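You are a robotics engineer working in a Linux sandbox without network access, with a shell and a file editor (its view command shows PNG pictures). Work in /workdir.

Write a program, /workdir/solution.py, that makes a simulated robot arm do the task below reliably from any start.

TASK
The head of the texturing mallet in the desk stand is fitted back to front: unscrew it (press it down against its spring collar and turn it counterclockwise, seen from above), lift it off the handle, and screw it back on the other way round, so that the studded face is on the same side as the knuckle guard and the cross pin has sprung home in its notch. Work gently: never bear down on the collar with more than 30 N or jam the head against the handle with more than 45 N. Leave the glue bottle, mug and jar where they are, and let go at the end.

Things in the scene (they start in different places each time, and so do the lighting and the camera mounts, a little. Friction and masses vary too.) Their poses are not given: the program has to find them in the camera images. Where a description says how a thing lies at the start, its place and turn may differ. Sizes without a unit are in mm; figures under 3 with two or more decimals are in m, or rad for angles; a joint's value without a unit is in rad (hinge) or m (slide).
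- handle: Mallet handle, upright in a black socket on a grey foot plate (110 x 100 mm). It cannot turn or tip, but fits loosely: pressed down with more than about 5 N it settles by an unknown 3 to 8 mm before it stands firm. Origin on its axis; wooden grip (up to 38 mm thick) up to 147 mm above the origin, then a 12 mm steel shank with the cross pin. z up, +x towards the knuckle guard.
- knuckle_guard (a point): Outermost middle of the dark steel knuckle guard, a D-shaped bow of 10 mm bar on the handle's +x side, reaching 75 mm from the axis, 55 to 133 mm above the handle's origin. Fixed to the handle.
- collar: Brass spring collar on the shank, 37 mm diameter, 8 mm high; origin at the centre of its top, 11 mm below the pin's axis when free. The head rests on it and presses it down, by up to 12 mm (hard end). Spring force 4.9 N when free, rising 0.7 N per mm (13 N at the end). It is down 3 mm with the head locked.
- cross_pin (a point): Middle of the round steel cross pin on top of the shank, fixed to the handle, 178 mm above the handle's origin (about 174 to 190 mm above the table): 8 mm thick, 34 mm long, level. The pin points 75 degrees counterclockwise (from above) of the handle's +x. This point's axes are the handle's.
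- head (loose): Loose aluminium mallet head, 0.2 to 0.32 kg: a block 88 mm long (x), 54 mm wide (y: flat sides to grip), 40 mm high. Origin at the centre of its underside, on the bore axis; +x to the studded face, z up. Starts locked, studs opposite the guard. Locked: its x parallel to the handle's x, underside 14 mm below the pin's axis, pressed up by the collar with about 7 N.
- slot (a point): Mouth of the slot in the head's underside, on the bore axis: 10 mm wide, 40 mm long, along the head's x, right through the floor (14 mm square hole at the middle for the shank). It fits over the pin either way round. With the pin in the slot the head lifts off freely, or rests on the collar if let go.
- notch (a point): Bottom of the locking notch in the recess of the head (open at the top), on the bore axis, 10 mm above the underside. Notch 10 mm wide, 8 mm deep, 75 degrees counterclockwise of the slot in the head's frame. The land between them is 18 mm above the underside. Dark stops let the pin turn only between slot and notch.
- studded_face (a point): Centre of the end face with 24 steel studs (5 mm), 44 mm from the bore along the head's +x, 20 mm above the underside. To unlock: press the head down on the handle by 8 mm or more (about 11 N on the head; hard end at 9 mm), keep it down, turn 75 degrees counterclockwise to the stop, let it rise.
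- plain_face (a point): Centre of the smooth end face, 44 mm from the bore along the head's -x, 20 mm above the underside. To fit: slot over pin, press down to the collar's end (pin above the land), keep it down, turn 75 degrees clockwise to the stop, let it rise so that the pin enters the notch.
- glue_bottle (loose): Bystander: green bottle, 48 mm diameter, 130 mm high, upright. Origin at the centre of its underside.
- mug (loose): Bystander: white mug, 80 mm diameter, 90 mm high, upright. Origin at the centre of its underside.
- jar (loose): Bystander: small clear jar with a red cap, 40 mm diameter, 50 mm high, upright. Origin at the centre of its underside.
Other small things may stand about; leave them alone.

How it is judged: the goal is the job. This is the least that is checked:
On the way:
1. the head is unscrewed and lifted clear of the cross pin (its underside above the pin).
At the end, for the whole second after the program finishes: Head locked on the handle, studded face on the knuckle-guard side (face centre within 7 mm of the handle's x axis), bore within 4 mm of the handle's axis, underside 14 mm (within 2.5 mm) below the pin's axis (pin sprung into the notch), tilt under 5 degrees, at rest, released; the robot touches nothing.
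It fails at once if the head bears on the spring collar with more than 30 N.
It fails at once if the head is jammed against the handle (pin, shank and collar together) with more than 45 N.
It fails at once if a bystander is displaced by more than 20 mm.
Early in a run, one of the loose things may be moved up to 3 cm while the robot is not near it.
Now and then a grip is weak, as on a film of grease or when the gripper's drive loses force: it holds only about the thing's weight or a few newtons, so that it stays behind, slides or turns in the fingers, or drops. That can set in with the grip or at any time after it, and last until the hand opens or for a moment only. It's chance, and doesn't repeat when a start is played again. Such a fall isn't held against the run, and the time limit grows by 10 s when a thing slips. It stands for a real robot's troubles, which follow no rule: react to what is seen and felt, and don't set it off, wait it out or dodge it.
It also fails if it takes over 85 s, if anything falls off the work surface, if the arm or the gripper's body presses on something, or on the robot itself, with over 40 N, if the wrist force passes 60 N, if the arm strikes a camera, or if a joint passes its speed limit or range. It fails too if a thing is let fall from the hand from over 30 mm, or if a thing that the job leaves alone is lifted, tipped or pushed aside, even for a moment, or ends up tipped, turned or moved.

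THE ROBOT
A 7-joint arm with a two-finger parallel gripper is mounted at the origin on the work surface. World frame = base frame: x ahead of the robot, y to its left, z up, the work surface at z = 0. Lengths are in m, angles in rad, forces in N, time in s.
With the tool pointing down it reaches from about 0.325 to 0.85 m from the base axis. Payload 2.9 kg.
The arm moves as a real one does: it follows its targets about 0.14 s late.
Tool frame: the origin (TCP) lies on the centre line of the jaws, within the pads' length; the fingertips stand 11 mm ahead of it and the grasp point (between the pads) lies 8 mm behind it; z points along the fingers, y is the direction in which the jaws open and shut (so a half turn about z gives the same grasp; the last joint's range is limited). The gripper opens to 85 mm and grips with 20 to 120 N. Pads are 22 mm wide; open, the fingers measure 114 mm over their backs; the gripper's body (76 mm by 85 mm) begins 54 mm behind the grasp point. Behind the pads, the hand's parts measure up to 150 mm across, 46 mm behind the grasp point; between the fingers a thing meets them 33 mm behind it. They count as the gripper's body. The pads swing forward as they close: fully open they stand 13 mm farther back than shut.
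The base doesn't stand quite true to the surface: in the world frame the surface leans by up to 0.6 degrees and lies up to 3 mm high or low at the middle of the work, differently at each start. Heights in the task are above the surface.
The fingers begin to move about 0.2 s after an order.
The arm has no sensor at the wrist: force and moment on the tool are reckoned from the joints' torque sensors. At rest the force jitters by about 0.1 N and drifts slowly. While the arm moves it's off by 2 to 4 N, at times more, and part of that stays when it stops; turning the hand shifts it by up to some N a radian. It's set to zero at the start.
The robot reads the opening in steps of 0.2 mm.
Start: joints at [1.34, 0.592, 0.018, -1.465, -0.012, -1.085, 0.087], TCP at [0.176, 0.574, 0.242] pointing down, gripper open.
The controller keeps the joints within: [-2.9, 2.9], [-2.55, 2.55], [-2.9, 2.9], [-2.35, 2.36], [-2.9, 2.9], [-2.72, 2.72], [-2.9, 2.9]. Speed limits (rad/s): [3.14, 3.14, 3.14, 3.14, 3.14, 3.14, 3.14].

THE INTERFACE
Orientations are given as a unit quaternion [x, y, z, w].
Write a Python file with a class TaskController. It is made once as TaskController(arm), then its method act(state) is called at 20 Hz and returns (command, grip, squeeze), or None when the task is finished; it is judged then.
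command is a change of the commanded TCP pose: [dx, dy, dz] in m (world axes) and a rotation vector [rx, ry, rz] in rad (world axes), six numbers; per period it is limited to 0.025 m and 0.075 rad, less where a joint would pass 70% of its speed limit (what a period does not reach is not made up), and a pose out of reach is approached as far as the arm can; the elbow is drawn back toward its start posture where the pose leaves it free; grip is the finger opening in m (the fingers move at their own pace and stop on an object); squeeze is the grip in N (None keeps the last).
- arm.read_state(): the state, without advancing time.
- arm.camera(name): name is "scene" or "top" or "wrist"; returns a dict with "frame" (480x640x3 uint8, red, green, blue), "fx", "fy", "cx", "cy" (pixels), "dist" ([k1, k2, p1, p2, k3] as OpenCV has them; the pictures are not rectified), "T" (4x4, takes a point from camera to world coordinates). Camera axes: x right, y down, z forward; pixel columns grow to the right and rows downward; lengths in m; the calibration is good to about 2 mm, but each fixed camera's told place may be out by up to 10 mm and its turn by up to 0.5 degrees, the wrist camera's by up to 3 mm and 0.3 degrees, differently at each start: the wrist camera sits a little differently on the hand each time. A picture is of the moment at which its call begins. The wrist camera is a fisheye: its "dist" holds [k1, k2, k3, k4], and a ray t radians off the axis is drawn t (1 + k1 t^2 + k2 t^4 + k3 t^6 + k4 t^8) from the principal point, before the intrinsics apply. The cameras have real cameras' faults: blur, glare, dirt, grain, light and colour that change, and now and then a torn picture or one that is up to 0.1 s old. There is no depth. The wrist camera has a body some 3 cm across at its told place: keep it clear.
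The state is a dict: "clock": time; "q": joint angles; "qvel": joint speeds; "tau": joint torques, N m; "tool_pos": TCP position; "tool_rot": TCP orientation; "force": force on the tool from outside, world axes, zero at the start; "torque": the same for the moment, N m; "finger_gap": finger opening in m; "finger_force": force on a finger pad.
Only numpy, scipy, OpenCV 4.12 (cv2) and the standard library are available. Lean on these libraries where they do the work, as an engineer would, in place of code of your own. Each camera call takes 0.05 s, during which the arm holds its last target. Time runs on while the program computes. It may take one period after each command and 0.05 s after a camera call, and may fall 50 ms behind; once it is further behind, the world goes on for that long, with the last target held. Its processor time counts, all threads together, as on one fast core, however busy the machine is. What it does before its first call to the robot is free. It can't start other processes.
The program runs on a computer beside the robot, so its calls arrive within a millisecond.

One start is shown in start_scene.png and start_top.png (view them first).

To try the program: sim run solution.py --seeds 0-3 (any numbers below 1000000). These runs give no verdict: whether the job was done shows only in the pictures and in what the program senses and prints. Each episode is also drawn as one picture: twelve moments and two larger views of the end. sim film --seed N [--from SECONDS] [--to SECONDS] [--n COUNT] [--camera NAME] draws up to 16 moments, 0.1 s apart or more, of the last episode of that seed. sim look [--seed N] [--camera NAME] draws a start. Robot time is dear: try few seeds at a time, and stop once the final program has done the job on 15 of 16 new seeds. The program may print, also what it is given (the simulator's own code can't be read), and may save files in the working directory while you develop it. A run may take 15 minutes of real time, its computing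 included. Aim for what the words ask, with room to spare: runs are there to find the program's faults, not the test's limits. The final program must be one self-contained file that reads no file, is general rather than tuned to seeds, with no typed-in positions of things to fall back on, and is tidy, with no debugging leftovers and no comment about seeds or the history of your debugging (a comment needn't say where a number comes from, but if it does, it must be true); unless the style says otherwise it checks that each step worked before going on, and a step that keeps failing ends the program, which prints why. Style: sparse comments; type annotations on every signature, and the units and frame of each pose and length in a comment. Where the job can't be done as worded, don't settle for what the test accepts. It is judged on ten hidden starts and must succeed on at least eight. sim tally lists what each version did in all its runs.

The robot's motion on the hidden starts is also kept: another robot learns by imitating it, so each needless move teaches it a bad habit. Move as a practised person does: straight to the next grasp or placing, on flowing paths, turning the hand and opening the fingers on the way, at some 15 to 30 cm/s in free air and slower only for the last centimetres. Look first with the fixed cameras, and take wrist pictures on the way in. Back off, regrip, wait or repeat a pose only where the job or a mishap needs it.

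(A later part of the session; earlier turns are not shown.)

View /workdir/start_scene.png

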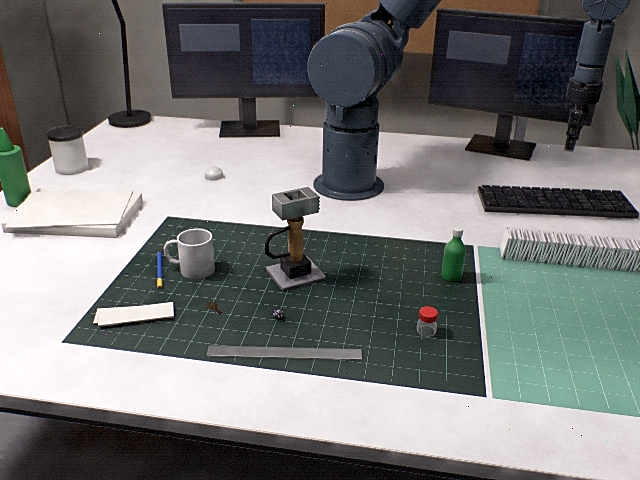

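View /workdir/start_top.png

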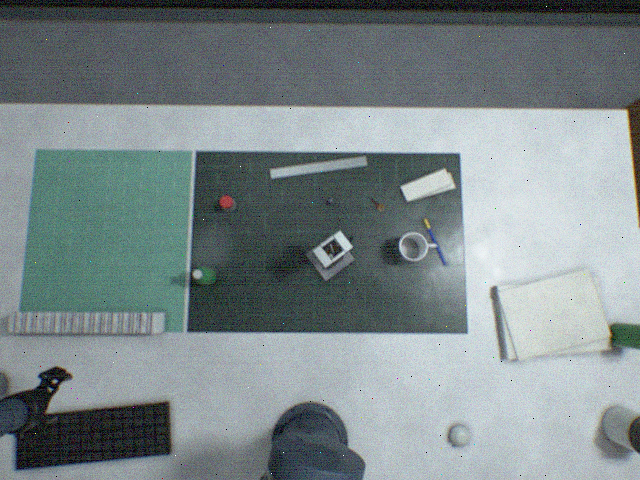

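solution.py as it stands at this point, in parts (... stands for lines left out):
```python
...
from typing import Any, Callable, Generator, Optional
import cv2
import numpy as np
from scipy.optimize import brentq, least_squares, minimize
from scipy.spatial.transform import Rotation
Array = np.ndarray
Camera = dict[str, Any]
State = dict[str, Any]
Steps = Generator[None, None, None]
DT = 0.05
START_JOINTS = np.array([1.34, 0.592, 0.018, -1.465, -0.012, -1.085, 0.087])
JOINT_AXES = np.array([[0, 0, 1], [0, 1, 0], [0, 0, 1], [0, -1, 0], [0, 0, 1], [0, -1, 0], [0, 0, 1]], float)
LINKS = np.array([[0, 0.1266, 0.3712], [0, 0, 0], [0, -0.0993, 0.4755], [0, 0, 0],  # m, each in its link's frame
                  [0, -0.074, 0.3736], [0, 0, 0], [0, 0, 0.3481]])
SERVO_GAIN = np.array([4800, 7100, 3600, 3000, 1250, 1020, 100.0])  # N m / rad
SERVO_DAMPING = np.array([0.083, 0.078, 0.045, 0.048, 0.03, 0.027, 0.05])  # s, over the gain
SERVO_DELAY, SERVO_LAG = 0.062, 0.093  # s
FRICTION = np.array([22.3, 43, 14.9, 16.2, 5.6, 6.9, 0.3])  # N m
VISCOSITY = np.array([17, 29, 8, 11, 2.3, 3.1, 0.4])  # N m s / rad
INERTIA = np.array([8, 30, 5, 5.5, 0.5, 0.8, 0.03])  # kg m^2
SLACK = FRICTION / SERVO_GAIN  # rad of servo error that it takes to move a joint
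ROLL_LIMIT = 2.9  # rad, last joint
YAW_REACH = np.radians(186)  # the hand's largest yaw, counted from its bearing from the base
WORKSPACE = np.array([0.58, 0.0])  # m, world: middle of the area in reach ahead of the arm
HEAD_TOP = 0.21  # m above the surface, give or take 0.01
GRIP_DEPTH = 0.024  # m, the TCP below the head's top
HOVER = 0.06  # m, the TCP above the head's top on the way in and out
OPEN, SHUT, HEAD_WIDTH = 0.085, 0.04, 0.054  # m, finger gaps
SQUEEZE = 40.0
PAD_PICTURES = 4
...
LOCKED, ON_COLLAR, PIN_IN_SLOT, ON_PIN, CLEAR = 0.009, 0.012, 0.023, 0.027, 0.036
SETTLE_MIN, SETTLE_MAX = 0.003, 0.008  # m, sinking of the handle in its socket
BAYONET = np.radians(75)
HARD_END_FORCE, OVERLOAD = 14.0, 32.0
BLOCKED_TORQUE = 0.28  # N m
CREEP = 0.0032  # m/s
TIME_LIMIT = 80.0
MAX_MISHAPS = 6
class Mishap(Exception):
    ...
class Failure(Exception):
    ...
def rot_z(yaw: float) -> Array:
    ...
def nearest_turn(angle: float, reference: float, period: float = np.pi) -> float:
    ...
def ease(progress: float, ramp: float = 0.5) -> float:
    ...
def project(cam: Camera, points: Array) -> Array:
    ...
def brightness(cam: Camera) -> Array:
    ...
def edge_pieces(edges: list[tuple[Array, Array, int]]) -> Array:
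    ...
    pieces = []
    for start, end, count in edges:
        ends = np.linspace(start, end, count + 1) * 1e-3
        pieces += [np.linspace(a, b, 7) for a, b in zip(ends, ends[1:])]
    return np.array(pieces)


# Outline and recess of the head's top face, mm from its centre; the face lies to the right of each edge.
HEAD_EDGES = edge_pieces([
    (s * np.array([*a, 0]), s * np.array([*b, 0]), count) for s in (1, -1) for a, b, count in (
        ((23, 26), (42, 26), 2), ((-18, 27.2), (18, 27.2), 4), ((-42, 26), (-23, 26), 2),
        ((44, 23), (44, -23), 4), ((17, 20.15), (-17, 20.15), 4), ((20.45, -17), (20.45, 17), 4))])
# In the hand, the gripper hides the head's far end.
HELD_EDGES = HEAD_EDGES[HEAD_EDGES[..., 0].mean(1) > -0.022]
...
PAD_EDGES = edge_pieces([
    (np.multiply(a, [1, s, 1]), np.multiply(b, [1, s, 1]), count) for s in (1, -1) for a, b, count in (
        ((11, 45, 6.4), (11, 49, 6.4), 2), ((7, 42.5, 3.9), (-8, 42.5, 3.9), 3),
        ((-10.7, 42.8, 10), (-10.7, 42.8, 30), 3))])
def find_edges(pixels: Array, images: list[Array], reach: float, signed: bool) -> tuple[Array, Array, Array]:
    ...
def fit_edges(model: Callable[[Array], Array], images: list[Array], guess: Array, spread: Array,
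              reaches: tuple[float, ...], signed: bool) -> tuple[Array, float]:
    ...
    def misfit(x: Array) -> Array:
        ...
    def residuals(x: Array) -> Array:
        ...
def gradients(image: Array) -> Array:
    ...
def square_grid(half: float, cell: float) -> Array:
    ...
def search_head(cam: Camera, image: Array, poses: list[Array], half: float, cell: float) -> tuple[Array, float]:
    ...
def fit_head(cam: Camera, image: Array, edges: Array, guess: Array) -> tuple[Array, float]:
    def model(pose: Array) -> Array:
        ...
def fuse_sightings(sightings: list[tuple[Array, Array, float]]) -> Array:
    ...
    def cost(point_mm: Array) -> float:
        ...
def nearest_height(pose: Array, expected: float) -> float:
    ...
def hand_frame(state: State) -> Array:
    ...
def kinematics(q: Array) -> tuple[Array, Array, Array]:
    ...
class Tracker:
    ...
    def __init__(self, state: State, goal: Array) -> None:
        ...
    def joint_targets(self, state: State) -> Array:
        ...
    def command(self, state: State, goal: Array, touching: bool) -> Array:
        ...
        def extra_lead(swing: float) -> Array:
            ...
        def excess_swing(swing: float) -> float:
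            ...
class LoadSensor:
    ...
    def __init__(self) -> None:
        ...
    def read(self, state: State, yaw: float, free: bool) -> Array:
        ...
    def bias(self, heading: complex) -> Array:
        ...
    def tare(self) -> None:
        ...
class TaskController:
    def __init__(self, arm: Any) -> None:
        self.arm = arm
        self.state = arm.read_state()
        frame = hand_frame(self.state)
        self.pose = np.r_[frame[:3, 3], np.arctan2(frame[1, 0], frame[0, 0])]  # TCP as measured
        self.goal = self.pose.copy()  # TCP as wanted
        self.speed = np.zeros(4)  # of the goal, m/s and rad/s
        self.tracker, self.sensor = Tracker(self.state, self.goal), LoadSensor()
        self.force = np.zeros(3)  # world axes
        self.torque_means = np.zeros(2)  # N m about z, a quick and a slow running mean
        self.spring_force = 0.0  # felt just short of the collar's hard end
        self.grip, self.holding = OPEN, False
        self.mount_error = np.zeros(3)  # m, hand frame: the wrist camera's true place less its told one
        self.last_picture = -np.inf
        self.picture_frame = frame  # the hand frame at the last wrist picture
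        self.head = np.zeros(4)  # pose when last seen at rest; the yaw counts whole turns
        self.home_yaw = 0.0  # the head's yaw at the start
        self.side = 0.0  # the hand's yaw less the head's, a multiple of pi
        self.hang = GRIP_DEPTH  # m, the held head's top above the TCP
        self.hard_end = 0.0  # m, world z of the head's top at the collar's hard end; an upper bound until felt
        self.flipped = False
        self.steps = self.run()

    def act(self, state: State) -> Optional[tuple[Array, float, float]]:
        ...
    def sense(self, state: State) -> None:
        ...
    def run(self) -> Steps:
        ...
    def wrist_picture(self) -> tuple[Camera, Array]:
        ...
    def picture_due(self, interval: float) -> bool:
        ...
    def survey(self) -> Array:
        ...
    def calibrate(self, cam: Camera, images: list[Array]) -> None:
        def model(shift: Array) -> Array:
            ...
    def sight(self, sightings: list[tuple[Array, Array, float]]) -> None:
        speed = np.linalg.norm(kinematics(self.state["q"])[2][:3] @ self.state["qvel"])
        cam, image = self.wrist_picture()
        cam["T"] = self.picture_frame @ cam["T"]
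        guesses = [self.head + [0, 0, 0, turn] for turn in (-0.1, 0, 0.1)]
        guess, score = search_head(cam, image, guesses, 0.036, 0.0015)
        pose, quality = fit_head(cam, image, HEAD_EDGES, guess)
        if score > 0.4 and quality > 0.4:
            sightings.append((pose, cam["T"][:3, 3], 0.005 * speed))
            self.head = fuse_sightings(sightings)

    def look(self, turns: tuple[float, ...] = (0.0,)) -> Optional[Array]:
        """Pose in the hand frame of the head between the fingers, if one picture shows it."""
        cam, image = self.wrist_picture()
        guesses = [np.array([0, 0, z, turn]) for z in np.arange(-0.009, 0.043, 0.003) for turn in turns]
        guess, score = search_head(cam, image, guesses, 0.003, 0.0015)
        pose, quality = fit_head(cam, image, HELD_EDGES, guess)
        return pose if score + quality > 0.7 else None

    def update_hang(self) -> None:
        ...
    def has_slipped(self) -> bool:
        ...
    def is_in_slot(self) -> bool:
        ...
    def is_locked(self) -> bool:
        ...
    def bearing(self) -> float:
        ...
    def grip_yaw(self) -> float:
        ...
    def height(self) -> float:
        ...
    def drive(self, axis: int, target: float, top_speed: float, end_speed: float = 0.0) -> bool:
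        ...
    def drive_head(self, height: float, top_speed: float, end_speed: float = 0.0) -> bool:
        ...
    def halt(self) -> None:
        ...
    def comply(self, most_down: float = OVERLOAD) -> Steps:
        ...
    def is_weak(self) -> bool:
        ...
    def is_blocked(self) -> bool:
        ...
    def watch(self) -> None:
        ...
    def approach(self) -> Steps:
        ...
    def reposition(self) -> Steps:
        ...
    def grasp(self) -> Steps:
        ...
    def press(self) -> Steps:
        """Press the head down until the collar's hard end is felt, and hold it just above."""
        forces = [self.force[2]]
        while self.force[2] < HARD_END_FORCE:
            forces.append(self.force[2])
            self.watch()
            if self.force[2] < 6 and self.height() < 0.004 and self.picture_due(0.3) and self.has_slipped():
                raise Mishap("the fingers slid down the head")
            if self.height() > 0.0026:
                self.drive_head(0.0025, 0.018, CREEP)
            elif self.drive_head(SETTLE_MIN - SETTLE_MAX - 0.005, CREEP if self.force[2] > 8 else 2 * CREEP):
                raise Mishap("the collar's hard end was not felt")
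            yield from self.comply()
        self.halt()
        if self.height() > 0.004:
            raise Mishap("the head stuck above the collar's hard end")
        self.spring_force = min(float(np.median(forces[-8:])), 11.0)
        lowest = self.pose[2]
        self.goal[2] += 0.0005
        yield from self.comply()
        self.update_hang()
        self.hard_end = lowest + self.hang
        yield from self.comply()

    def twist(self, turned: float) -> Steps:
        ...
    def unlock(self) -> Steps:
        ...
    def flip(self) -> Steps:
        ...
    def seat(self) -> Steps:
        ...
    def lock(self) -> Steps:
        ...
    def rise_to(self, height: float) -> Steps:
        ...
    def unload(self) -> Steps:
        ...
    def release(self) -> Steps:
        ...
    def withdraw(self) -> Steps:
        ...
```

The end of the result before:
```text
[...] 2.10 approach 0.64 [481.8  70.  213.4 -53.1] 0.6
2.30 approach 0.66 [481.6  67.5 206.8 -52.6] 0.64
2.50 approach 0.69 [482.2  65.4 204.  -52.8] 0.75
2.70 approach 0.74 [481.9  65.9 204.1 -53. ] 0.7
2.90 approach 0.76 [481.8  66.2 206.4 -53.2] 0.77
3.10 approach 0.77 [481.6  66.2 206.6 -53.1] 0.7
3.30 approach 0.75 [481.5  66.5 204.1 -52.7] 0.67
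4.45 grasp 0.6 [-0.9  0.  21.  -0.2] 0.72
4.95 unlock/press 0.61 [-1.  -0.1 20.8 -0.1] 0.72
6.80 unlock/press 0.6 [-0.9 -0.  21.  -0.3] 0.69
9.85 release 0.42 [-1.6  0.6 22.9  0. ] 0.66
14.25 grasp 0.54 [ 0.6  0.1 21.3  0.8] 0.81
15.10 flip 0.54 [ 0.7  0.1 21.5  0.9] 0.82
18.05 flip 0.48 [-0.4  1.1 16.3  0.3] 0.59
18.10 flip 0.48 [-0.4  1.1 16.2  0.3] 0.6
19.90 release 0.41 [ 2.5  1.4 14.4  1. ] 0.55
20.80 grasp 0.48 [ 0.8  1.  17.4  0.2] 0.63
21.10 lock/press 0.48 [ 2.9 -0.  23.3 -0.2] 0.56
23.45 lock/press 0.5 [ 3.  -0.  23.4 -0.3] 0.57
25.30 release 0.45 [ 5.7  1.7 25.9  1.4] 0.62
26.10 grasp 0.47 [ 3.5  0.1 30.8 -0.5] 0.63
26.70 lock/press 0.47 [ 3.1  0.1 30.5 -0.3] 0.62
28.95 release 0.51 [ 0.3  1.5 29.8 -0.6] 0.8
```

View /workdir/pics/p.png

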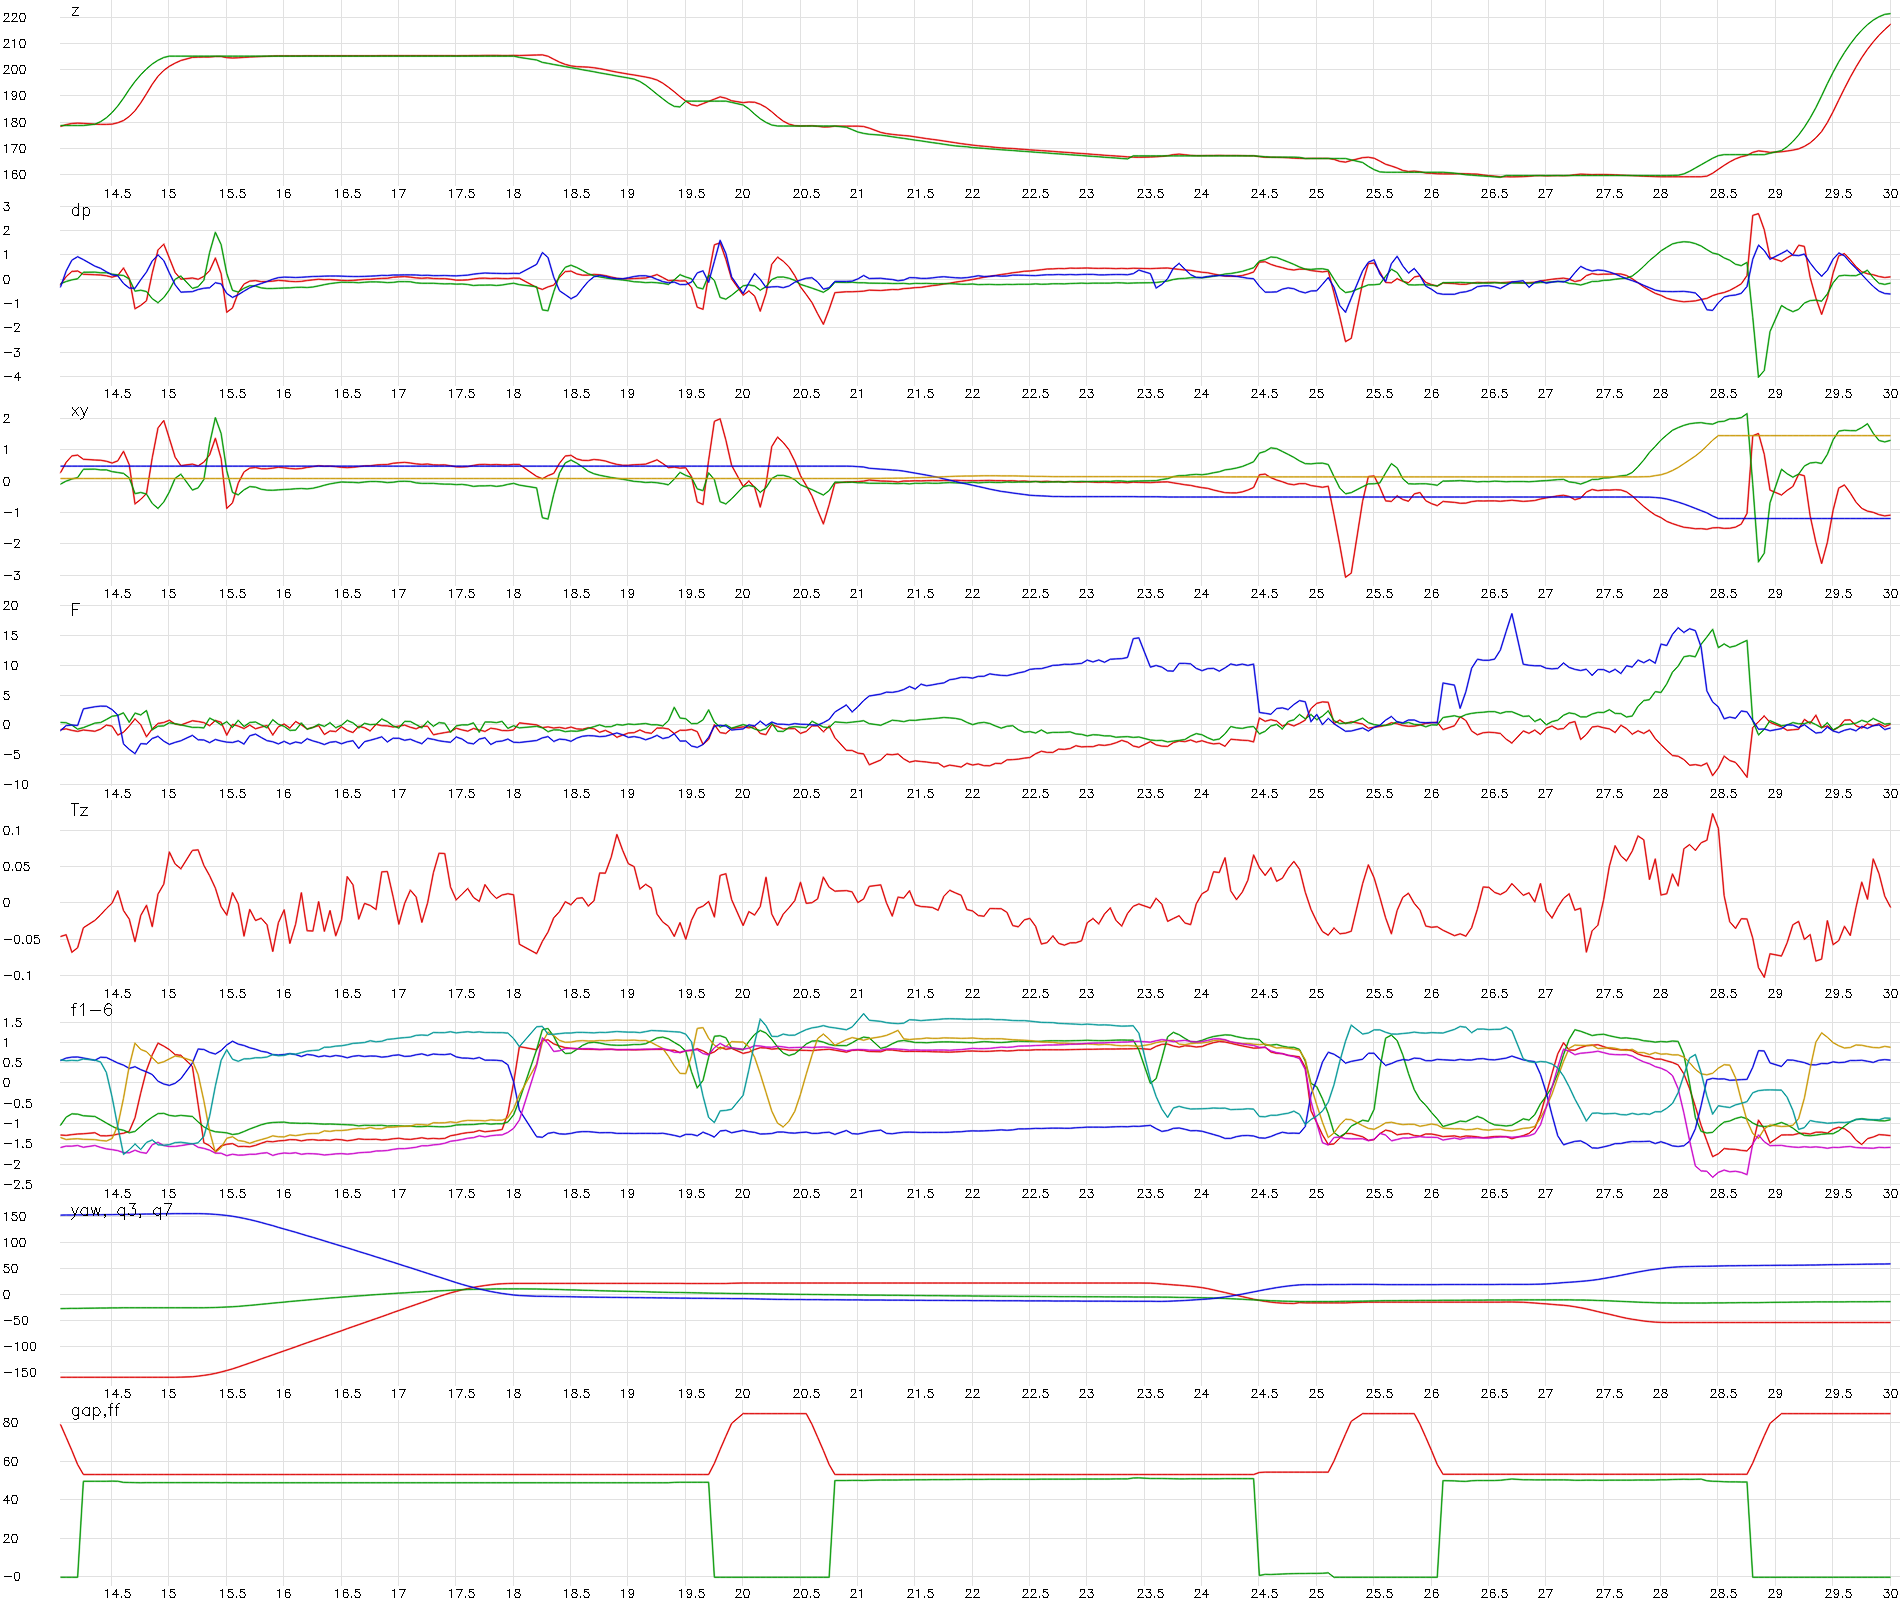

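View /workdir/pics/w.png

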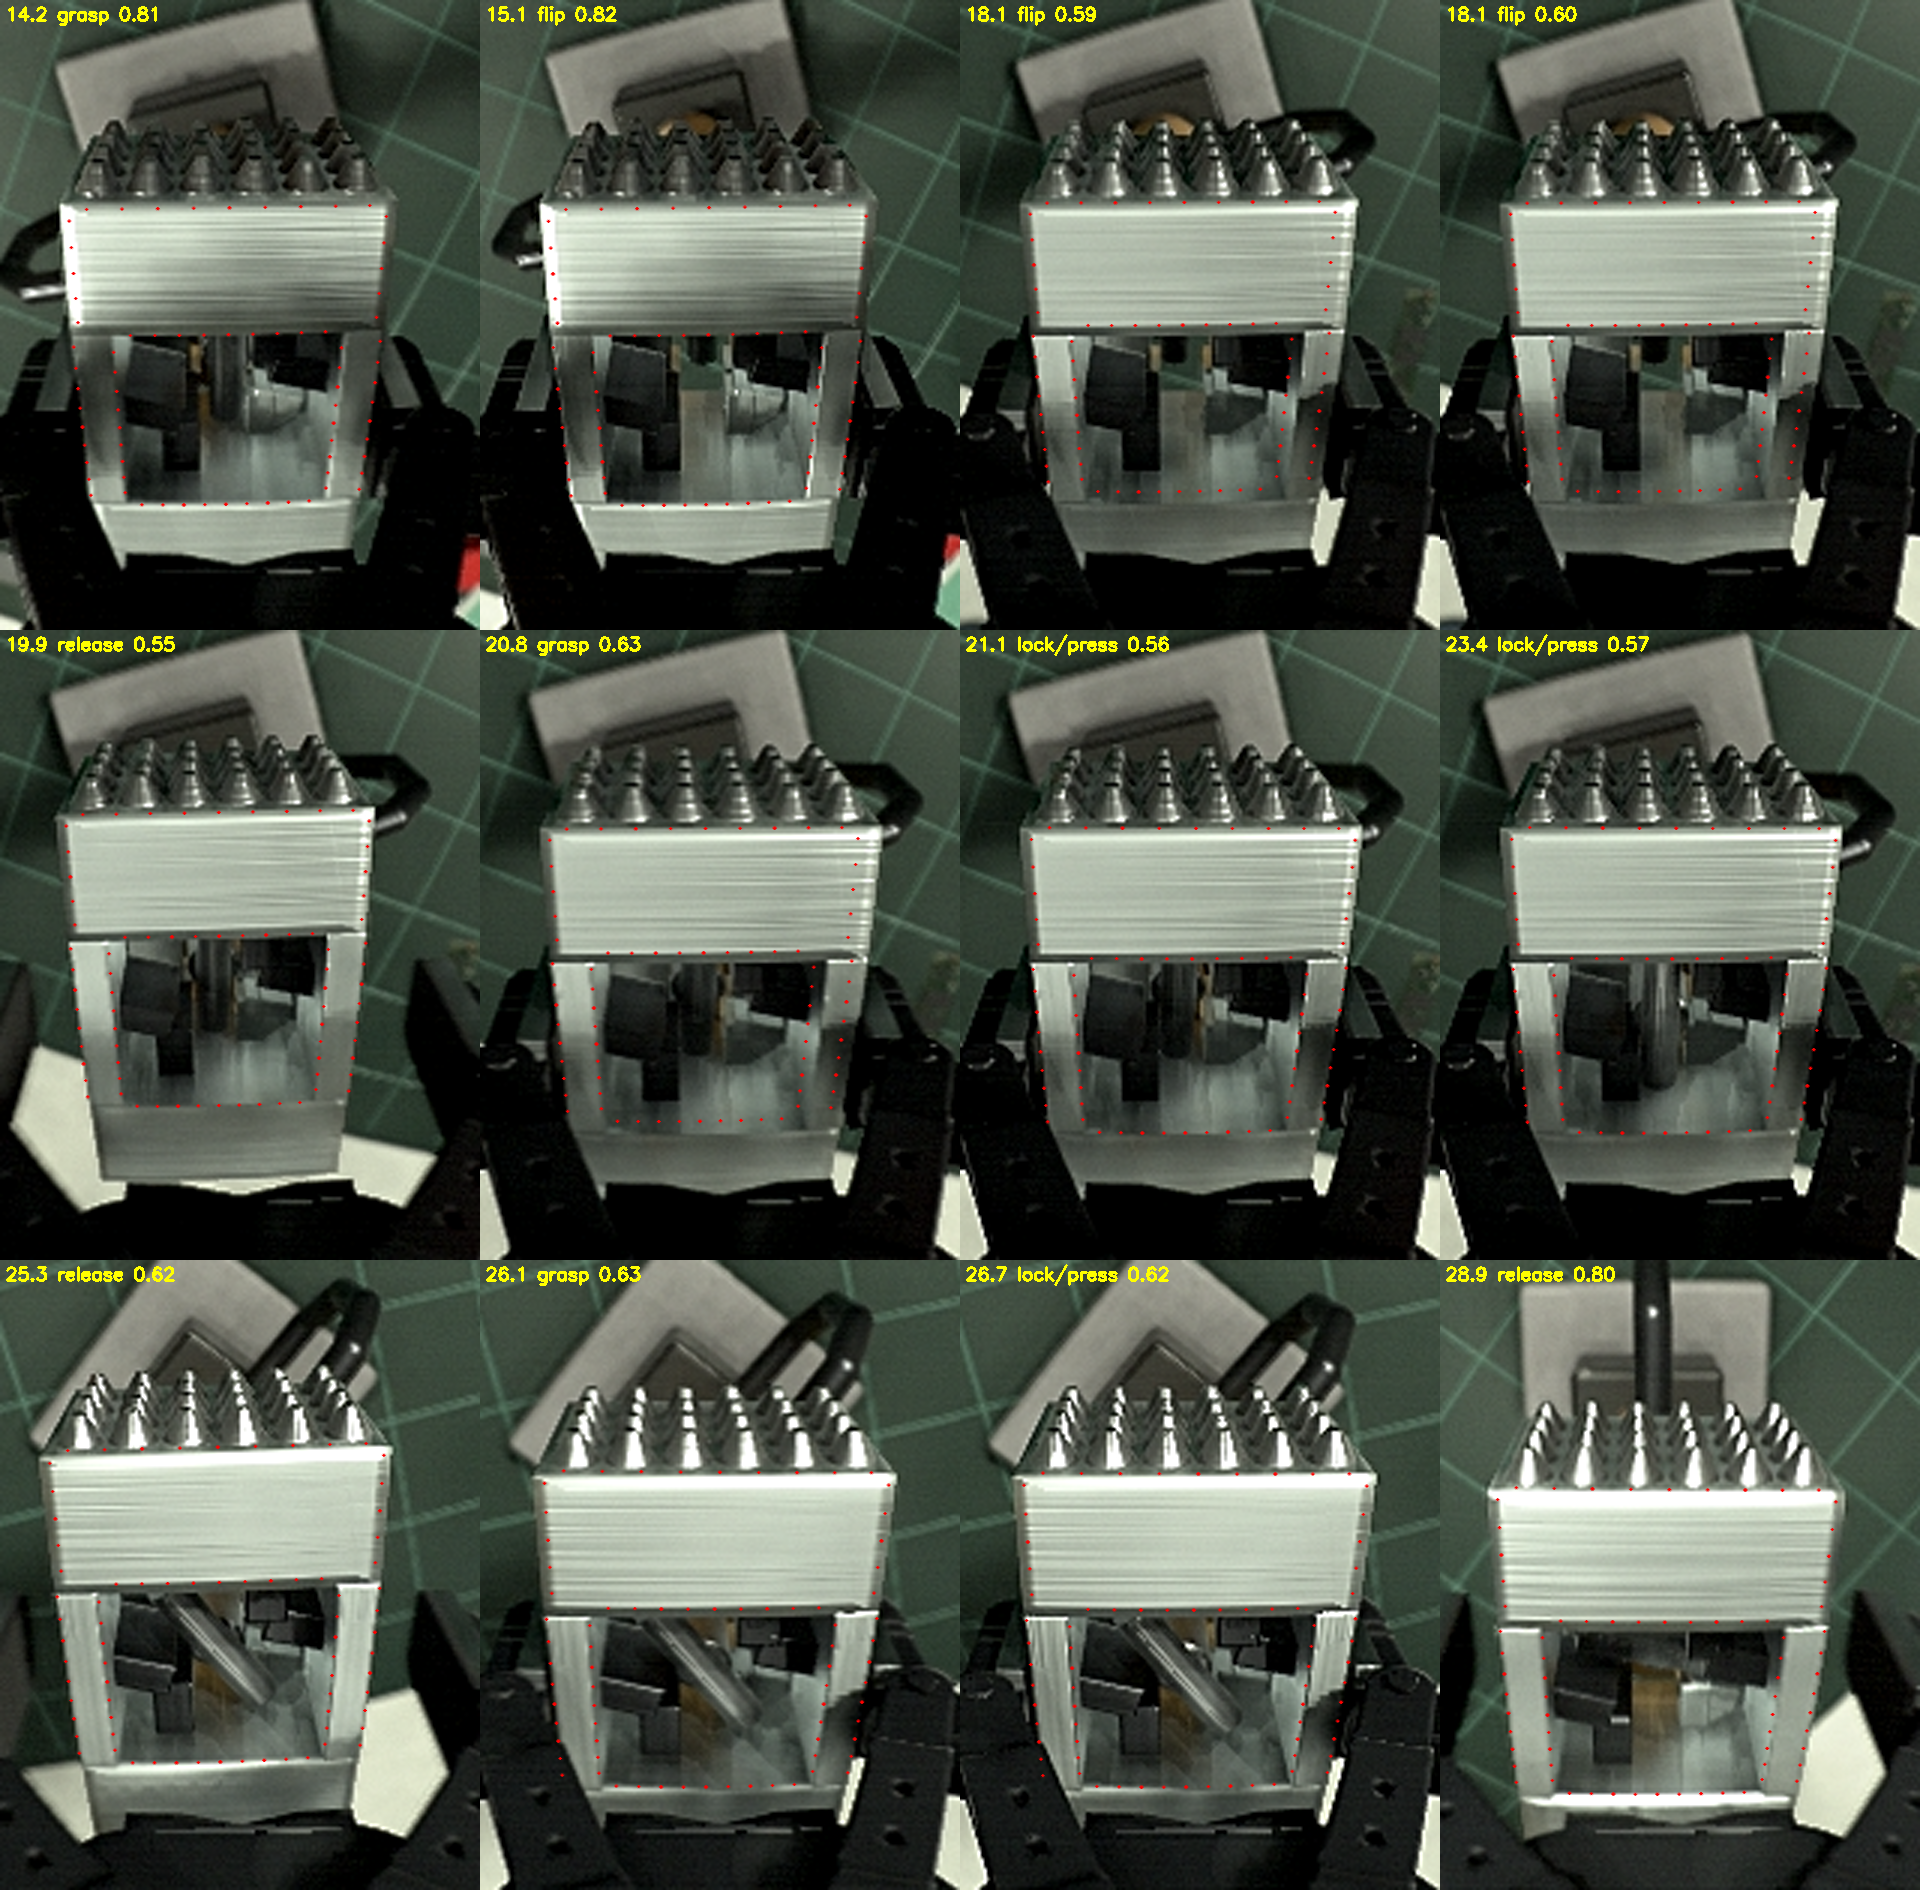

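```bash
cd /workdir && mkdir -p keep && cp data/r_* keep/ && cat > ev.py <<'EOF'
import pickle, glob, time, numpy as np, solution as S
np.set_printoptions(precision=1, suppress=True, linewidth=200)
def fit(cam, image, guess, sy):
    def model(p): return S.project(cam, S.HELD_EDGES @ S.rot_z(p[3]).T + p[:3])
    return S.fit_edges(model, [image], guess, np.array([0.01, sy, 0.01, 0.1]), (4, 2.5, 2), True)
for f in sorted(glob.glob('keep/r_*')):
    log, pics, note = pickle.load(open(f,'rb')); print(f)
    for p in pics:
        if p['tag'] in ('approach',) : continue
        image = S.brightness(p); old = note[p['note']+1]
        held = 'release' not in p['tag']
        out = []
        t0=time.process_time()
        for z in np.arange(-0.009, 0.043, 0.003):
            g, sc = S.search_head(p, image, [np.array([0,0,z,0])], 0.003, 0.0015)
            if held: g[1] = 0
            q = fit(p, image, g, 0.0001 if held else 0.01)
            out.append((round(q[1],2), round(sc,2), round(z*1e3), q[0][:3]*1e3))
        dt=(time.process_time()-t0)/18
        out.sort(key=lambda o:-o[0]); o2=[out[0]]+[o for o in out if abs(o[3][2]-out[0][3][2])>2.5][:1]
        bs=max(out,key=lambda o:o[1])
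        print(f"{p['t']:.1f} {p['tag']:12s} old", old[1][:3]*1e3, round(old[2],2), '| best', *o2, '| byscore', bs, f'{dt*1e3:.0f}ms')
EOF
python3 ev.py | sed 's/array//g; s/np.float64//g'
```

```text
keep/r_0.457_-0.002.pkl
4.7 grasp        old [-0.1 -0.1 23.8] 0.81 | best (0.81, 0.5, 15, ([-0.2, -0.1, 23.8])) (0.31, 0.12, 0, ([-0.3, -0.1,  3.7])) | byscore (0.81, 0.65, 21, ([-0.1, -0.1, 23.8])) 13ms
5.2 unlock/press old [ 0.6  0.  24.6] 0.78 | best (0.81, 0.64, 21, ([ 0.7,  0. , 24.7])) (0.53, 0.41, 12, ([ 0.2,  0. , 21.6])) | byscore (0.81, 0.64, 21, ([ 0.7,  0. , 24.7])) 13ms
7.2 unlock/press old [ 0.3  0.  24.5] 0.75 | best (0.75, 0.49, 15, ([-1.7, -0.2, 22.9])) (0.44, 0.24, 9, ([ 2.4,  0.7, 17.6])) | byscore (0.75, 0.64, 24, ([ 0.3,  0. , 24.5])) 13ms
10.2 flip         old [ 1.   0.2 24.5] 0.66 | best (0.69, 0.42, 15, ([ 0.9,  0. , 24.3])) (0.5, 0.41, 12, ([-1.3,  0.9, 18.3])) | byscore (0.69, 0.55, 21, ([ 1. ,  0. , 24.5])) 13ms
13.2 flip         old [-0.2 -0.3 13.3] 0.83 | best (0.83, 0.6, 18, ([-0.2, -0.2, 13.3])) (0.44, 0.29, 0, ([-2.5,  0.6,  6.9])) | byscore (0.76, 0.65, 15, ([-0.2, -0.2, 13.4])) 13ms
13.2 flip         old [-0.2 -0.3 13.3] 0.83 | best (0.83, 0.55, 9, ([-0.2, -0.2, 13.2])) (0.5, 0.29, 0, ([-2.5,  0.6,  6.7])) | byscore (0.8, 0.65, 15, ([-0.2, -0.2, 13.3])) 13ms
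14.6 release      old [ 0.7  1.7 10.8] 0.88 | best (0.88, 0.43, 3, ([ 0.7,  1.8, 10.8])) (0.44, 0.31, -3, ([-1.2,  2.7,  5.5])) | byscore (0.88, 0.7, 12, ([ 0.7,  1.7, 10.8])) 12ms
15.6 grasp        old [ 1.  -0.4 22.8] 0.75 | best (0.76, 0.19, 33, ([ 0.9, -0.4, 22.8])) (0.5, 0.37, 9, ([-2.2,  1.1, 14.2])) | byscore (0.75, 0.58, 21, ([ 1. , -0.3, 22.8])) 12ms
17.2 lock/press   old [ 1.  -0.3 22.9] 0.78 | best (0.81, 0.45, 12, ([ 0.9, -0.2, 22.8])) (0.51, 0.36, 9, ([-2.4,  1. , 13.8])) | byscore (0.77, 0.57, 21, ([ 0.9, -0.3, 22.8])) 12ms
20.2 release      old [-1.5  1.9 22.9] 0.65 | best (0.66, 0.47, 27, ([-0.1,  1.9, 23.6])) (0.49, 0.1, 39, ([ 6.8, -2.2, 44.3])) | byscore (0.65, 0.55, 24, ([-1.5,  1.9, 22.9])) 12ms
keep/r_0.466_-0.044.pkl
4.8 grasp        old [-0.2 -0.3 23.1] 0.71 | best (0.74, 0.28, 30, ([ 0.7, -0.3, 23.3])) (0.61, 0.35, 9, ([-1.1,  0.2, 18.1])) | byscore (0.71, 0.55, 21, ([-0.2, -0.3, 23.1])) 12ms
5.3 unlock/press old [ 0.8 -0.2 23.3] 0.59 | best (0.67, 0.34, 9, ([-0.9,  0.2, 18.5])) (0.65, 0.48, 27, ([-0.2, -0.2, 23.2])) | byscore (0.59, 0.56, 21, ([ 0.8, -0.2, 23.4])) 12ms
5.6 unlock/press old [ 0.8 -0.2 23.3] 0.59 | best (0.63, 0.34, 9, ([-1. , -0. , 18.3])) (0.62, 0.22, 33, ([-1.9, -0.3, 23. ])) | byscore (0.59, 0.54, 24, ([ 0.8, -0.2, 23.4])) 12ms
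6.7 unlock/press old [ 0.7 -0.3 24.3] 0.68 | best (0.72, 0.56, 21, ([ 0.7, -0.3, 24.3])) (0.53, 0.35, 9, ([-0.7,  0.3, 18.9])) | byscore (0.72, 0.57, 24, ([ 0.7, -0.3, 24.4])) 13ms
9.8 flip         old [ 0.8  0.1 24.8] 0.78 | best (0.81, 0.52, 15, ([ 0.6,  0. , 24.3])) (0.56, 0.4, 12, ([ 0.1,  0.3, 21. ])) | byscore (0.78, 0.56, 24, ([ 0.8,  0. , 24.8])) 13ms
10.8 flip         old [ 2.7 -0.3  0.2] 0.78 | best (0.87, 0.42, 0, ([ 2.8, -0.1,  0.9])) (0.37, 0.09, 24, ([ 1.6, -0.8, 21. ])) | byscore (0.87, 0.42, 0, ([ 2.8, -0.1,  0.9])) 13ms
10.8 flip         old [ 2.6 -0.3  0.3] 0.81 | best (0.84, 0.41, 0, ([ 2.8, -0.1,  0.9])) (0.4, 0.09, 24, ([-1.3, -0.3, 22.5])) | byscore (0.81, 0.42, 3, ([ 2.8, -0.1,  0.8])) 13ms
11.5 release      old [ 2.6 -0.5  0.8] 0.78 | best (0.78, 0.4, -9, ([ 2.6, -0.5,  0.8])) (0.36, 0.08, 27, ([ 3.7, -4.3, 27.9])) | byscore (0.78, 0.53, 0, ([ 2.6, -0.5,  0.8])) 13ms
12.7 grasp        old [ 2.7  0.  23.6] 0.66 | best (0.8, 0.54, 24, ([ 2.6,  0.1, 24.7])) (0.4, 0.18, 0, ([-5.2, -0.4, -0.3])) | byscore (0.66, 0.57, 18, ([ 2.7,  0. , 23.6])) 12ms
13.6 flip         old [ 2.8  0.1 25.3] 0.77 | best (0.74, 0.55, 18, ([ 2.8,  0. , 25.2])) (0.42, 0.17, 3, ([-5.3, -0.4, -0.7])) | byscore (0.71, 0.57, 24, ([ 2.8,  0. , 25.3])) 12ms
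16.5 flip         old [ 2.6  0.2 24. ] 0.72 | best (0.75, 0.21, 30, ([ 2.5,  0.1, 24. ])) (0.63, 0.43, 9, ([ 0.7,  0.8, 17.9])) | byscore (0.72, 0.51, 21, ([ 2.5,  0.1, 23.9])) 13ms
19.5 lock/press   old [ 2.6  0.2 24. ] 0.66 | best (0.69, 0.23, 30, ([ 2.6,  0.2, 24.2])) (0.59, 0.44, 9, ([ 0.7,  0.8, 18.2])) | byscore (0.66, 0.54, 24, ([ 2.5,  0.1, 24. ])) 12ms
22.4 release      old [-0.9  2.2 24.4] 0.79 | best (0.79, 0.53, 18, ([-0.9,  2.2, 24.4])) (0.62, 0.44, 15, ([-3.2,  0.4, 18. ])) | byscore (0.79, 0.61, 21, ([-0.9,  2.2, 24.4])) 12ms
keep/r_0.477_0.060.pkl
4.5 grasp        old [-0.9  0.  21. ] 0.72 | best (0.75, 0.45, 15, ([-1.1,  0. , 20.6])) (0.56, 0.24, 33, ([ 0.4, -0.5, 25.1])) | byscore (0.72, 0.6, 18, ([-0.9,  0. , 21. ])) 12ms
5.0 unlock/press old [-1.  -0.1 20.8] 0.72 | best (0.72, 0.44, 15, ([-1. , -0. , 20.8])) (0.62, 0.43, 12, ([-2.7,  0.7, 16.9])) | byscore (0.72, 0.61, 18, ([-1. , -0. , 20.8])) 12ms
6.8 unlock/press old [-0.9 -0.  21. ] 0.69 | best (0.78, 0.45, 15, ([-1.1, -0. , 20.6])) (0.61, 0.23, 33, ([ 0.4, -0.2, 24.9])) | byscore (0.69, 0.6, 18, ([-0.9, -0. , 21. ])) 12ms
9.8 release      old [-1.6  0.6 22.9] 0.66 | best (0.66, 0.42, 21, ([-1.6,  0.6, 22.9])) (0.43, 0.31, 15, ([-2.6, -0.3, 19.4])) | byscore (0.66, 0.42, 21, ([-1.6,  0.6, 22.9])) 13ms
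14.2 grasp        old [ 0.6  0.1 21.3] 0.81 | best (0.81, 0.47, 12, ([ 0.6,  0.1, 21.3])) (0.41, 0.17, -3, ([-5.7,  0. , -3.6])) | byscore (0.81, 0.54, 21, ([ 0.6,  0.1, 21.3])) 12ms
15.1 flip         old [ 0.7  0.1 21.5] 0.82 | best (0.82, 0.47, 12, ([ 0.7,  0.1, 21.5])) (0.44, 0.16, -3, ([-5.7,  0.1, -3.9])) | byscore (0.82, 0.54, 21, ([ 0.7,  0.1, 21.5])) 12ms
18.1 flip         old [-0.4  1.1 16.3] 0.59 | best (0.54, 0.48, 12, ([ 2. ,  0.1, 22.5])) (0.41, 0.24, 30, ([ 3.4, -0.2, 26.6])) | byscore (0.54, 0.48, 12, ([ 2. ,  0.1, 22.5])) 13ms
18.1 flip         old [-0.4  1.1 16.2] 0.6 | best (0.51, 0.48, 12, ([ 1.9,  0. , 22.2])) (0.43, 0.24, 30, ([ 3.4, -0.3, 26.6])) | byscore (0.51, 0.48, 12, ([ 1.9,  0. , 22.2])) 12ms
19.9 release      old [ 2.5  1.4 14.4] 0.55 | best (0.55, 0.41, 9, ([ 2.5,  1.4, 14.4])) (0.53, 0.24, 0, ([0.5, 2.4, 8.2])) | byscore (0.55, 0.41, 9, ([ 2.5,  1.4, 14.4])) 12ms
20.8 grasp        old [ 0.8  1.  17.4] 0.63 | best (0.61, 0.46, 12, ([ 0.8,  1. , 17.4])) (0.58, 0.48, 15, ([ 2.9,  0. , 23.3])) | byscore (0.58, 0.48, 15, ([ 2.9,  0. , 23.3])) 12ms
21.1 lock/press   old [ 2.9 -0.  23.3] 0.56 | best (0.56, 0.48, 15, ([ 2.9, -0. , 23.3])) (0.53, 0.45, 12, ([ 1.5,  0.6, 19. ])) | byscore (0.56, 0.48, 15, ([ 2.9, -0. , 23.3])) 12ms
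23.4 lock/press   old [ 3.  -0.  23.4] 0.57 | best (0.57, 0.48, 15, ([ 3. , -0. , 23.4])) (0.54, 0.38, 9, ([ 1.5,  0.5, 19. ])) | byscore (0.57, 0.5, 24, ([ 3. , -0. , 23.4])) 12ms
25.3 release      old [ 5.7  1.7 25.9] 0.62 | best (0.82, 0.43, 24, ([ 4.8,  1.8, 25. ])) (0.62, 0.37, 12, ([ 3.7,  0.5, 22.2])) | byscore (0.62, 0.45, 21, ([ 5.7,  1.7, 25.9])) 13ms
26.1 grasp        old [ 3.5  0.1 30.8] 0.63 | best (0.69, 0.43, 24, ([ 3.3,  0. , 30.6])) (0.45, 0.1, 39, ([-2.8, -0.5, 36. ])) | byscore (0.63, 0.47, 27, ([ 3.4,  0. , 30.8])) 12ms
26.7 lock/press   old [ 3.1  0.1 30.5] 0.62 | best (0.62, 0.43, 24, ([ 3.1,  0. , 30.4])) (0.59, 0.41, 21, ([ 1.1,  1. , 26.1])) | byscore (0.62, 0.47, 27, ([ 3.1,  0. , 30.4])) 12ms
28.9 release      old [ 0.3  1.5 29.8] 0.8 | best (0.8, 0.5, 27, ([ 0.4,  1.5, 29.8])) (0.5, 0.23, 39, ([ 3.8, -0.3, 38.3])) | byscore (0.8, 0.51, 30, ([ 0.3,  1.5, 29.8])) 12ms
```

```bash
cd /workdir && python3 - <<'EOF'
s = open('solution.py').read()
old = s[s.index('        cam, image = self.wrist_picture()\n        guesses = [np.array([0, 0, z, turn])'):s.index('        pose, quality = fit_head(cam, image, HELD_EDGES, guess)')]
new = '''        def search(heights: Array) -> tuple[Array, float]:
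            return search_head(cam, image, [np.array([0, 0, z, t]) for z in heights for t in turns], 0.003, 0.0015)

        cam, image = self.wrist_picture()
        unmoved, anywhere = search(np.array([self.hang])), search(np.arange(-0.009, 0.043, 0.003))
        guess, score = anywhere if anywhere[1] > unmoved[1] + 0.07 else unmoved
'''
s = s.replace(old, new)
s = s.replace("self.spring_force = 0.0  # felt", "self.spring_force = np.inf  # felt")
s = s.replace("            if self.height() > 0.0026:\n", "            if self.height() > 0.0026 and self.force[2] < self.spring_force - 2:\n")
open('solution.py','w').write(s)
EOF
cat > ev.py <<'EOF'
import pickle, glob, time, numpy as np, solution as S
np.set_printoptions(precision=1, suppress=True, linewidth=200)
class C(S.TaskController):
    def __init__(s): pass
    def wrist_picture(s): return s.p, S.brightness(s.p)
c = C()
for f in sorted(glob.glob('keep/r_*')):
    log, pics, note = pickle.load(open(f,'rb')); print(f)
    for p in pics:
        if p['tag'] in ('approach',) : continue
        old = note[p['note']+1][1]; z = old[2]
        if '0.477' in f and 18 < p['t'] < 21 and p['tag']!='release': z = 0.0225
        c.p = p; out = []
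        for d in (0, -2, 2, -4, 4, -6, 6, -9, 9, 15, 24):
            c.hang = z + d*1e-3; r = c.look(); out.append(np.nan if r is None else (r[2]-z)*1e3)
        print(f"{p['t']:5.1f} {p['tag']:12s} {z*1e3:5.1f}", np.array(out))
EOF
python3 ev.py
```

```text
keep/r_0.457_-0.002.pkl
  4.7 grasp         23.8 [ 0. -0.  0. -0.  0.  0.  0.  0.  0.  0.  0.]
  5.2 unlock/press  24.6 [-0.  -0.   0.2 -0.   0.   0.1  0.   0.   0.   0.   0. ]
  7.2 unlock/press  24.5 [ 0.   0.  -0.  -0.1  0.   0.   0.   0.   0.   0.   0. ]
 10.2 flip          24.5 [ 0.  -0.1  0.   0.   0.  -0.   0.   0.   0.   0.   0. ]
 13.2 flip          13.3 [-0. -0.  0.  0.  0.  0.  0.  0.  0.  0.  0.]
 13.2 flip          13.3 [0. 0. 0. 0. 0. 0. 0. 0. 0. 0. 0.]
 14.6 release       10.8 [ 0. -0.  0.  0.  0.  0.  0.  0.  0.  0.  0.]
 15.6 grasp         22.8 [ 0. -0.  0.  0.  0.  0.  0.  0.  0.  0.  0.]
 17.2 lock/press    22.9 [-0. -0. -0. -0.  0.  0.  0.  0.  0.  0.  0.]
 20.2 release       22.9 [-0.  -0.   0.6 -0.   0.   0.   0.   0.   0.   0.   0. ]
keep/r_0.466_-0.044.pkl
  4.8 grasp         23.1 [-0.  -0.   0.1 -0.1  0.   0.1  0.  -5.5  0.   0.   0. ]
  5.3 unlock/press  23.3 [ 0.   0.  -0.  -0.3  0.  -0.1  0.  -6.1  0.   0.   0. ]
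  5.6 unlock/press  23.3 [ 0.   0.   0.   0.1  0.  -0.   0.  -6.1  0.   0.   0. ]
  6.7 unlock/press  24.3 [-0.  -1.1 -0.9 -0.   0.  -1.   0.  -1.   0.   0.   0. ]
  9.8 flip          24.8 [-0.  0.  0.  0.  0.  0.  0. -0.  0.  0.  0.]
 10.8 flip           0.2 [ 0.3  0.4  0.   0.3 -0.6  0.3 -0.6  0.   0.   0.   0. ]
 10.8 flip           0.3 [ 0.2  0.2  0.3  0.1 -0.2  0.2 -0.2  0.   0.   0.   0. ]
 11.5 release        0.8 [ 0.  -0.   0.   0.   0.   0.3  0.   0.   0.   0.   0. ]
 12.7 grasp         23.6 [ 0.2  1.2  1.2 -0.   0.  -0.   0.   0.   0.   0.   0. ]
 13.6 flip          25.3 [-0. -0.  0.  0.  0. -0.  0. -0.  0.  0.  0.]
 16.5 flip          24.0 [-0. -0.  0.  0.  0. -0.  0.  0.  0.  0.  0.]
 19.5 lock/press    24.0 [ 0.  0.  0. -0.  0. -0.  0.  0.  0.  0.  0.]
 22.4 release       24.4 [-0.  0.  0.  0.  0.  0.  0.  0.  0.  0.  0.]
keep/r_0.477_0.060.pkl
  4.5 grasp         21.0 [ 0.  0.  0. -0.  0.  0.  0.  0.  0.  0.  0.]
  5.0 unlock/press  20.8 [ 0. -0.  0.  0.  0.  0.  0.  0.  0.  0.  0.]
  6.8 unlock/press  21.0 [-0.1 -0.   0.  -0.1  0.   0.   0.   0.   0.   0.   0. ]
  9.8 release       22.9 [ 0.  -0.   0.  -0.   0.  -3.7  0.   0.   0.   0.   0. ]
 14.2 grasp         21.3 [-0.   0.   0.  -0.   0.   0.5  0.  -0.   0.   0.   0. ]
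 15.1 flip          21.5 [ 0. -0.  0. -0.  0. -0.  0. -0.  0.  0.  0.]
 18.1 flip          22.5 [ 0.1  0.   0.1  0.  -6.2  0.  -6.2 -6.1 -6.2 -6.2 -6.2]
 18.1 flip          22.5 [-0.1 -0.1 -0.1 -0.  -6.3 -0.1 -6.3 -6.3 -6.3 -6.3 -6.3]
 19.9 release       14.4 [-0. -0. -0. -0. -0. -0.  0.  0.  0.  0.  0.]
 20.8 grasp         22.5 [ 0.8  0.7  0.8  0.8 -5.1 -5.1 -5.1 -5.1 -5.1 -5.1 -5.1]
 21.1 lock/press    23.3 [ 0.  -0.  -0.  -0.   0.  -5.6  0.  -6.1  0.   0.   0. ]
 23.4 lock/press    23.4 [-0.   0.  -0.  -0.   0.  -5.4  0.  -6.2  0.   0.   0. ]
 25.3 release       25.9 [ 0.  -0.9  0.  -0.   0.  -0.   0.  -3.5  0.   0.   0. ]
 26.1 grasp         30.8 [ 0.3  0.1  0.  -0.   0.   0.   0.  -4.7  0.   0.   0. ]
 26.7 lock/press    30.5 [ 0.1  0.1  0.  -0.   0.  -0.   0.  -4.6  0.   0.   0. ]
 28.9 release       29.8 [-0. -0.  0.  0.  0.  0.  0.  0.  0.  0.  0.]
```

```bash
cd /workdir && python3 - <<'EOF'
s = open('solution.py').read()
s = s.replace("# Outline and recess of the head's top face, mm from its centre; the face lies to the right of each edge.",
 "# Outline and recess of the head's top face, mm from its centre. Seen from above, the face is right of each edge.")
open('solution.py','w').write(s)
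import ast, re
t = ast.parse(s)
names = set(n.id for n in ast.walk(t) if isinstance(n, ast.Name)) | set(n.name for n in ast.walk(t) if isinstance(n,(ast.FunctionDef, ast.ClassDef))) | set(n.attr for n in ast.walk(t) if isinstance(n, ast.Attribute) and isinstance(n.value, ast.Name) and n.value.id=='self') | {a.name for n in ast.walk(t) if isinstance(n, ast.ImportFrom) for a in n.names}
print([n for n in names if len(re.findall(r'\b'+n+r'\b', s))<2 and n not in dir(__builtins__)])
for n in ast.walk(t):
    if isinstance(n, ast.FunctionDef) and (n.returns is None or any(a.annotation is None and a.arg!='self' for a in n.args.args)): print('untyped', n.name)
print(max(map(len, s.splitlines())), len(s.splitlines()))
EOF
sim run solution.py --seeds 100-103
```

```text
['TaskController', 'act']
120 739
seed 100: ran (23.35 s)
  peaks (forces smoothed over 0.04 s; joint_speed as a share of its limit): {'wrist_N': 18.4, 'joint_speed': 0.41}
  printed:
    At 5.6 s the grip went weak.
    The head is locked, the other way round.
seed 101: ran (27.2 s)
  peaks (forces smoothed over 0.04 s; joint_speed as a share of its limit): {'wrist_N': 15.25, 'joint_speed': 0.4}
  printed:
    The head is locked, the other way round.
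seed 102: ran (29.35 s)
  peaks (forces smoothed over 0.04 s; joint_speed as a share of its limit): {'wrist_N': 17.2, 'joint_speed': 0.41}
  printed:
    At 9.6 s the collar's hard end was not felt.
    At 12.2 s the fingers slid down the head.
    The head is locked, the other way round.
seed 103: ran (26.75 s)
  peaks (forces smoothed over 0.04 s; joint_speed as a share of its limit): {'wrist_N': 17.37, 'joint_speed': 0.4}
  printed:
    The head is locked, the other way round.
seed 100 drawn, picture: /workdir/pics/film_41_100.png
seed 101 drawn, picture: /workdir/pics/film_41_101.png
seed 102 drawn, picture: /workdir/pics/film_41_102.png
seed 103 drawn, picture: /workdir/pics/film_41_103.png
4 run
```

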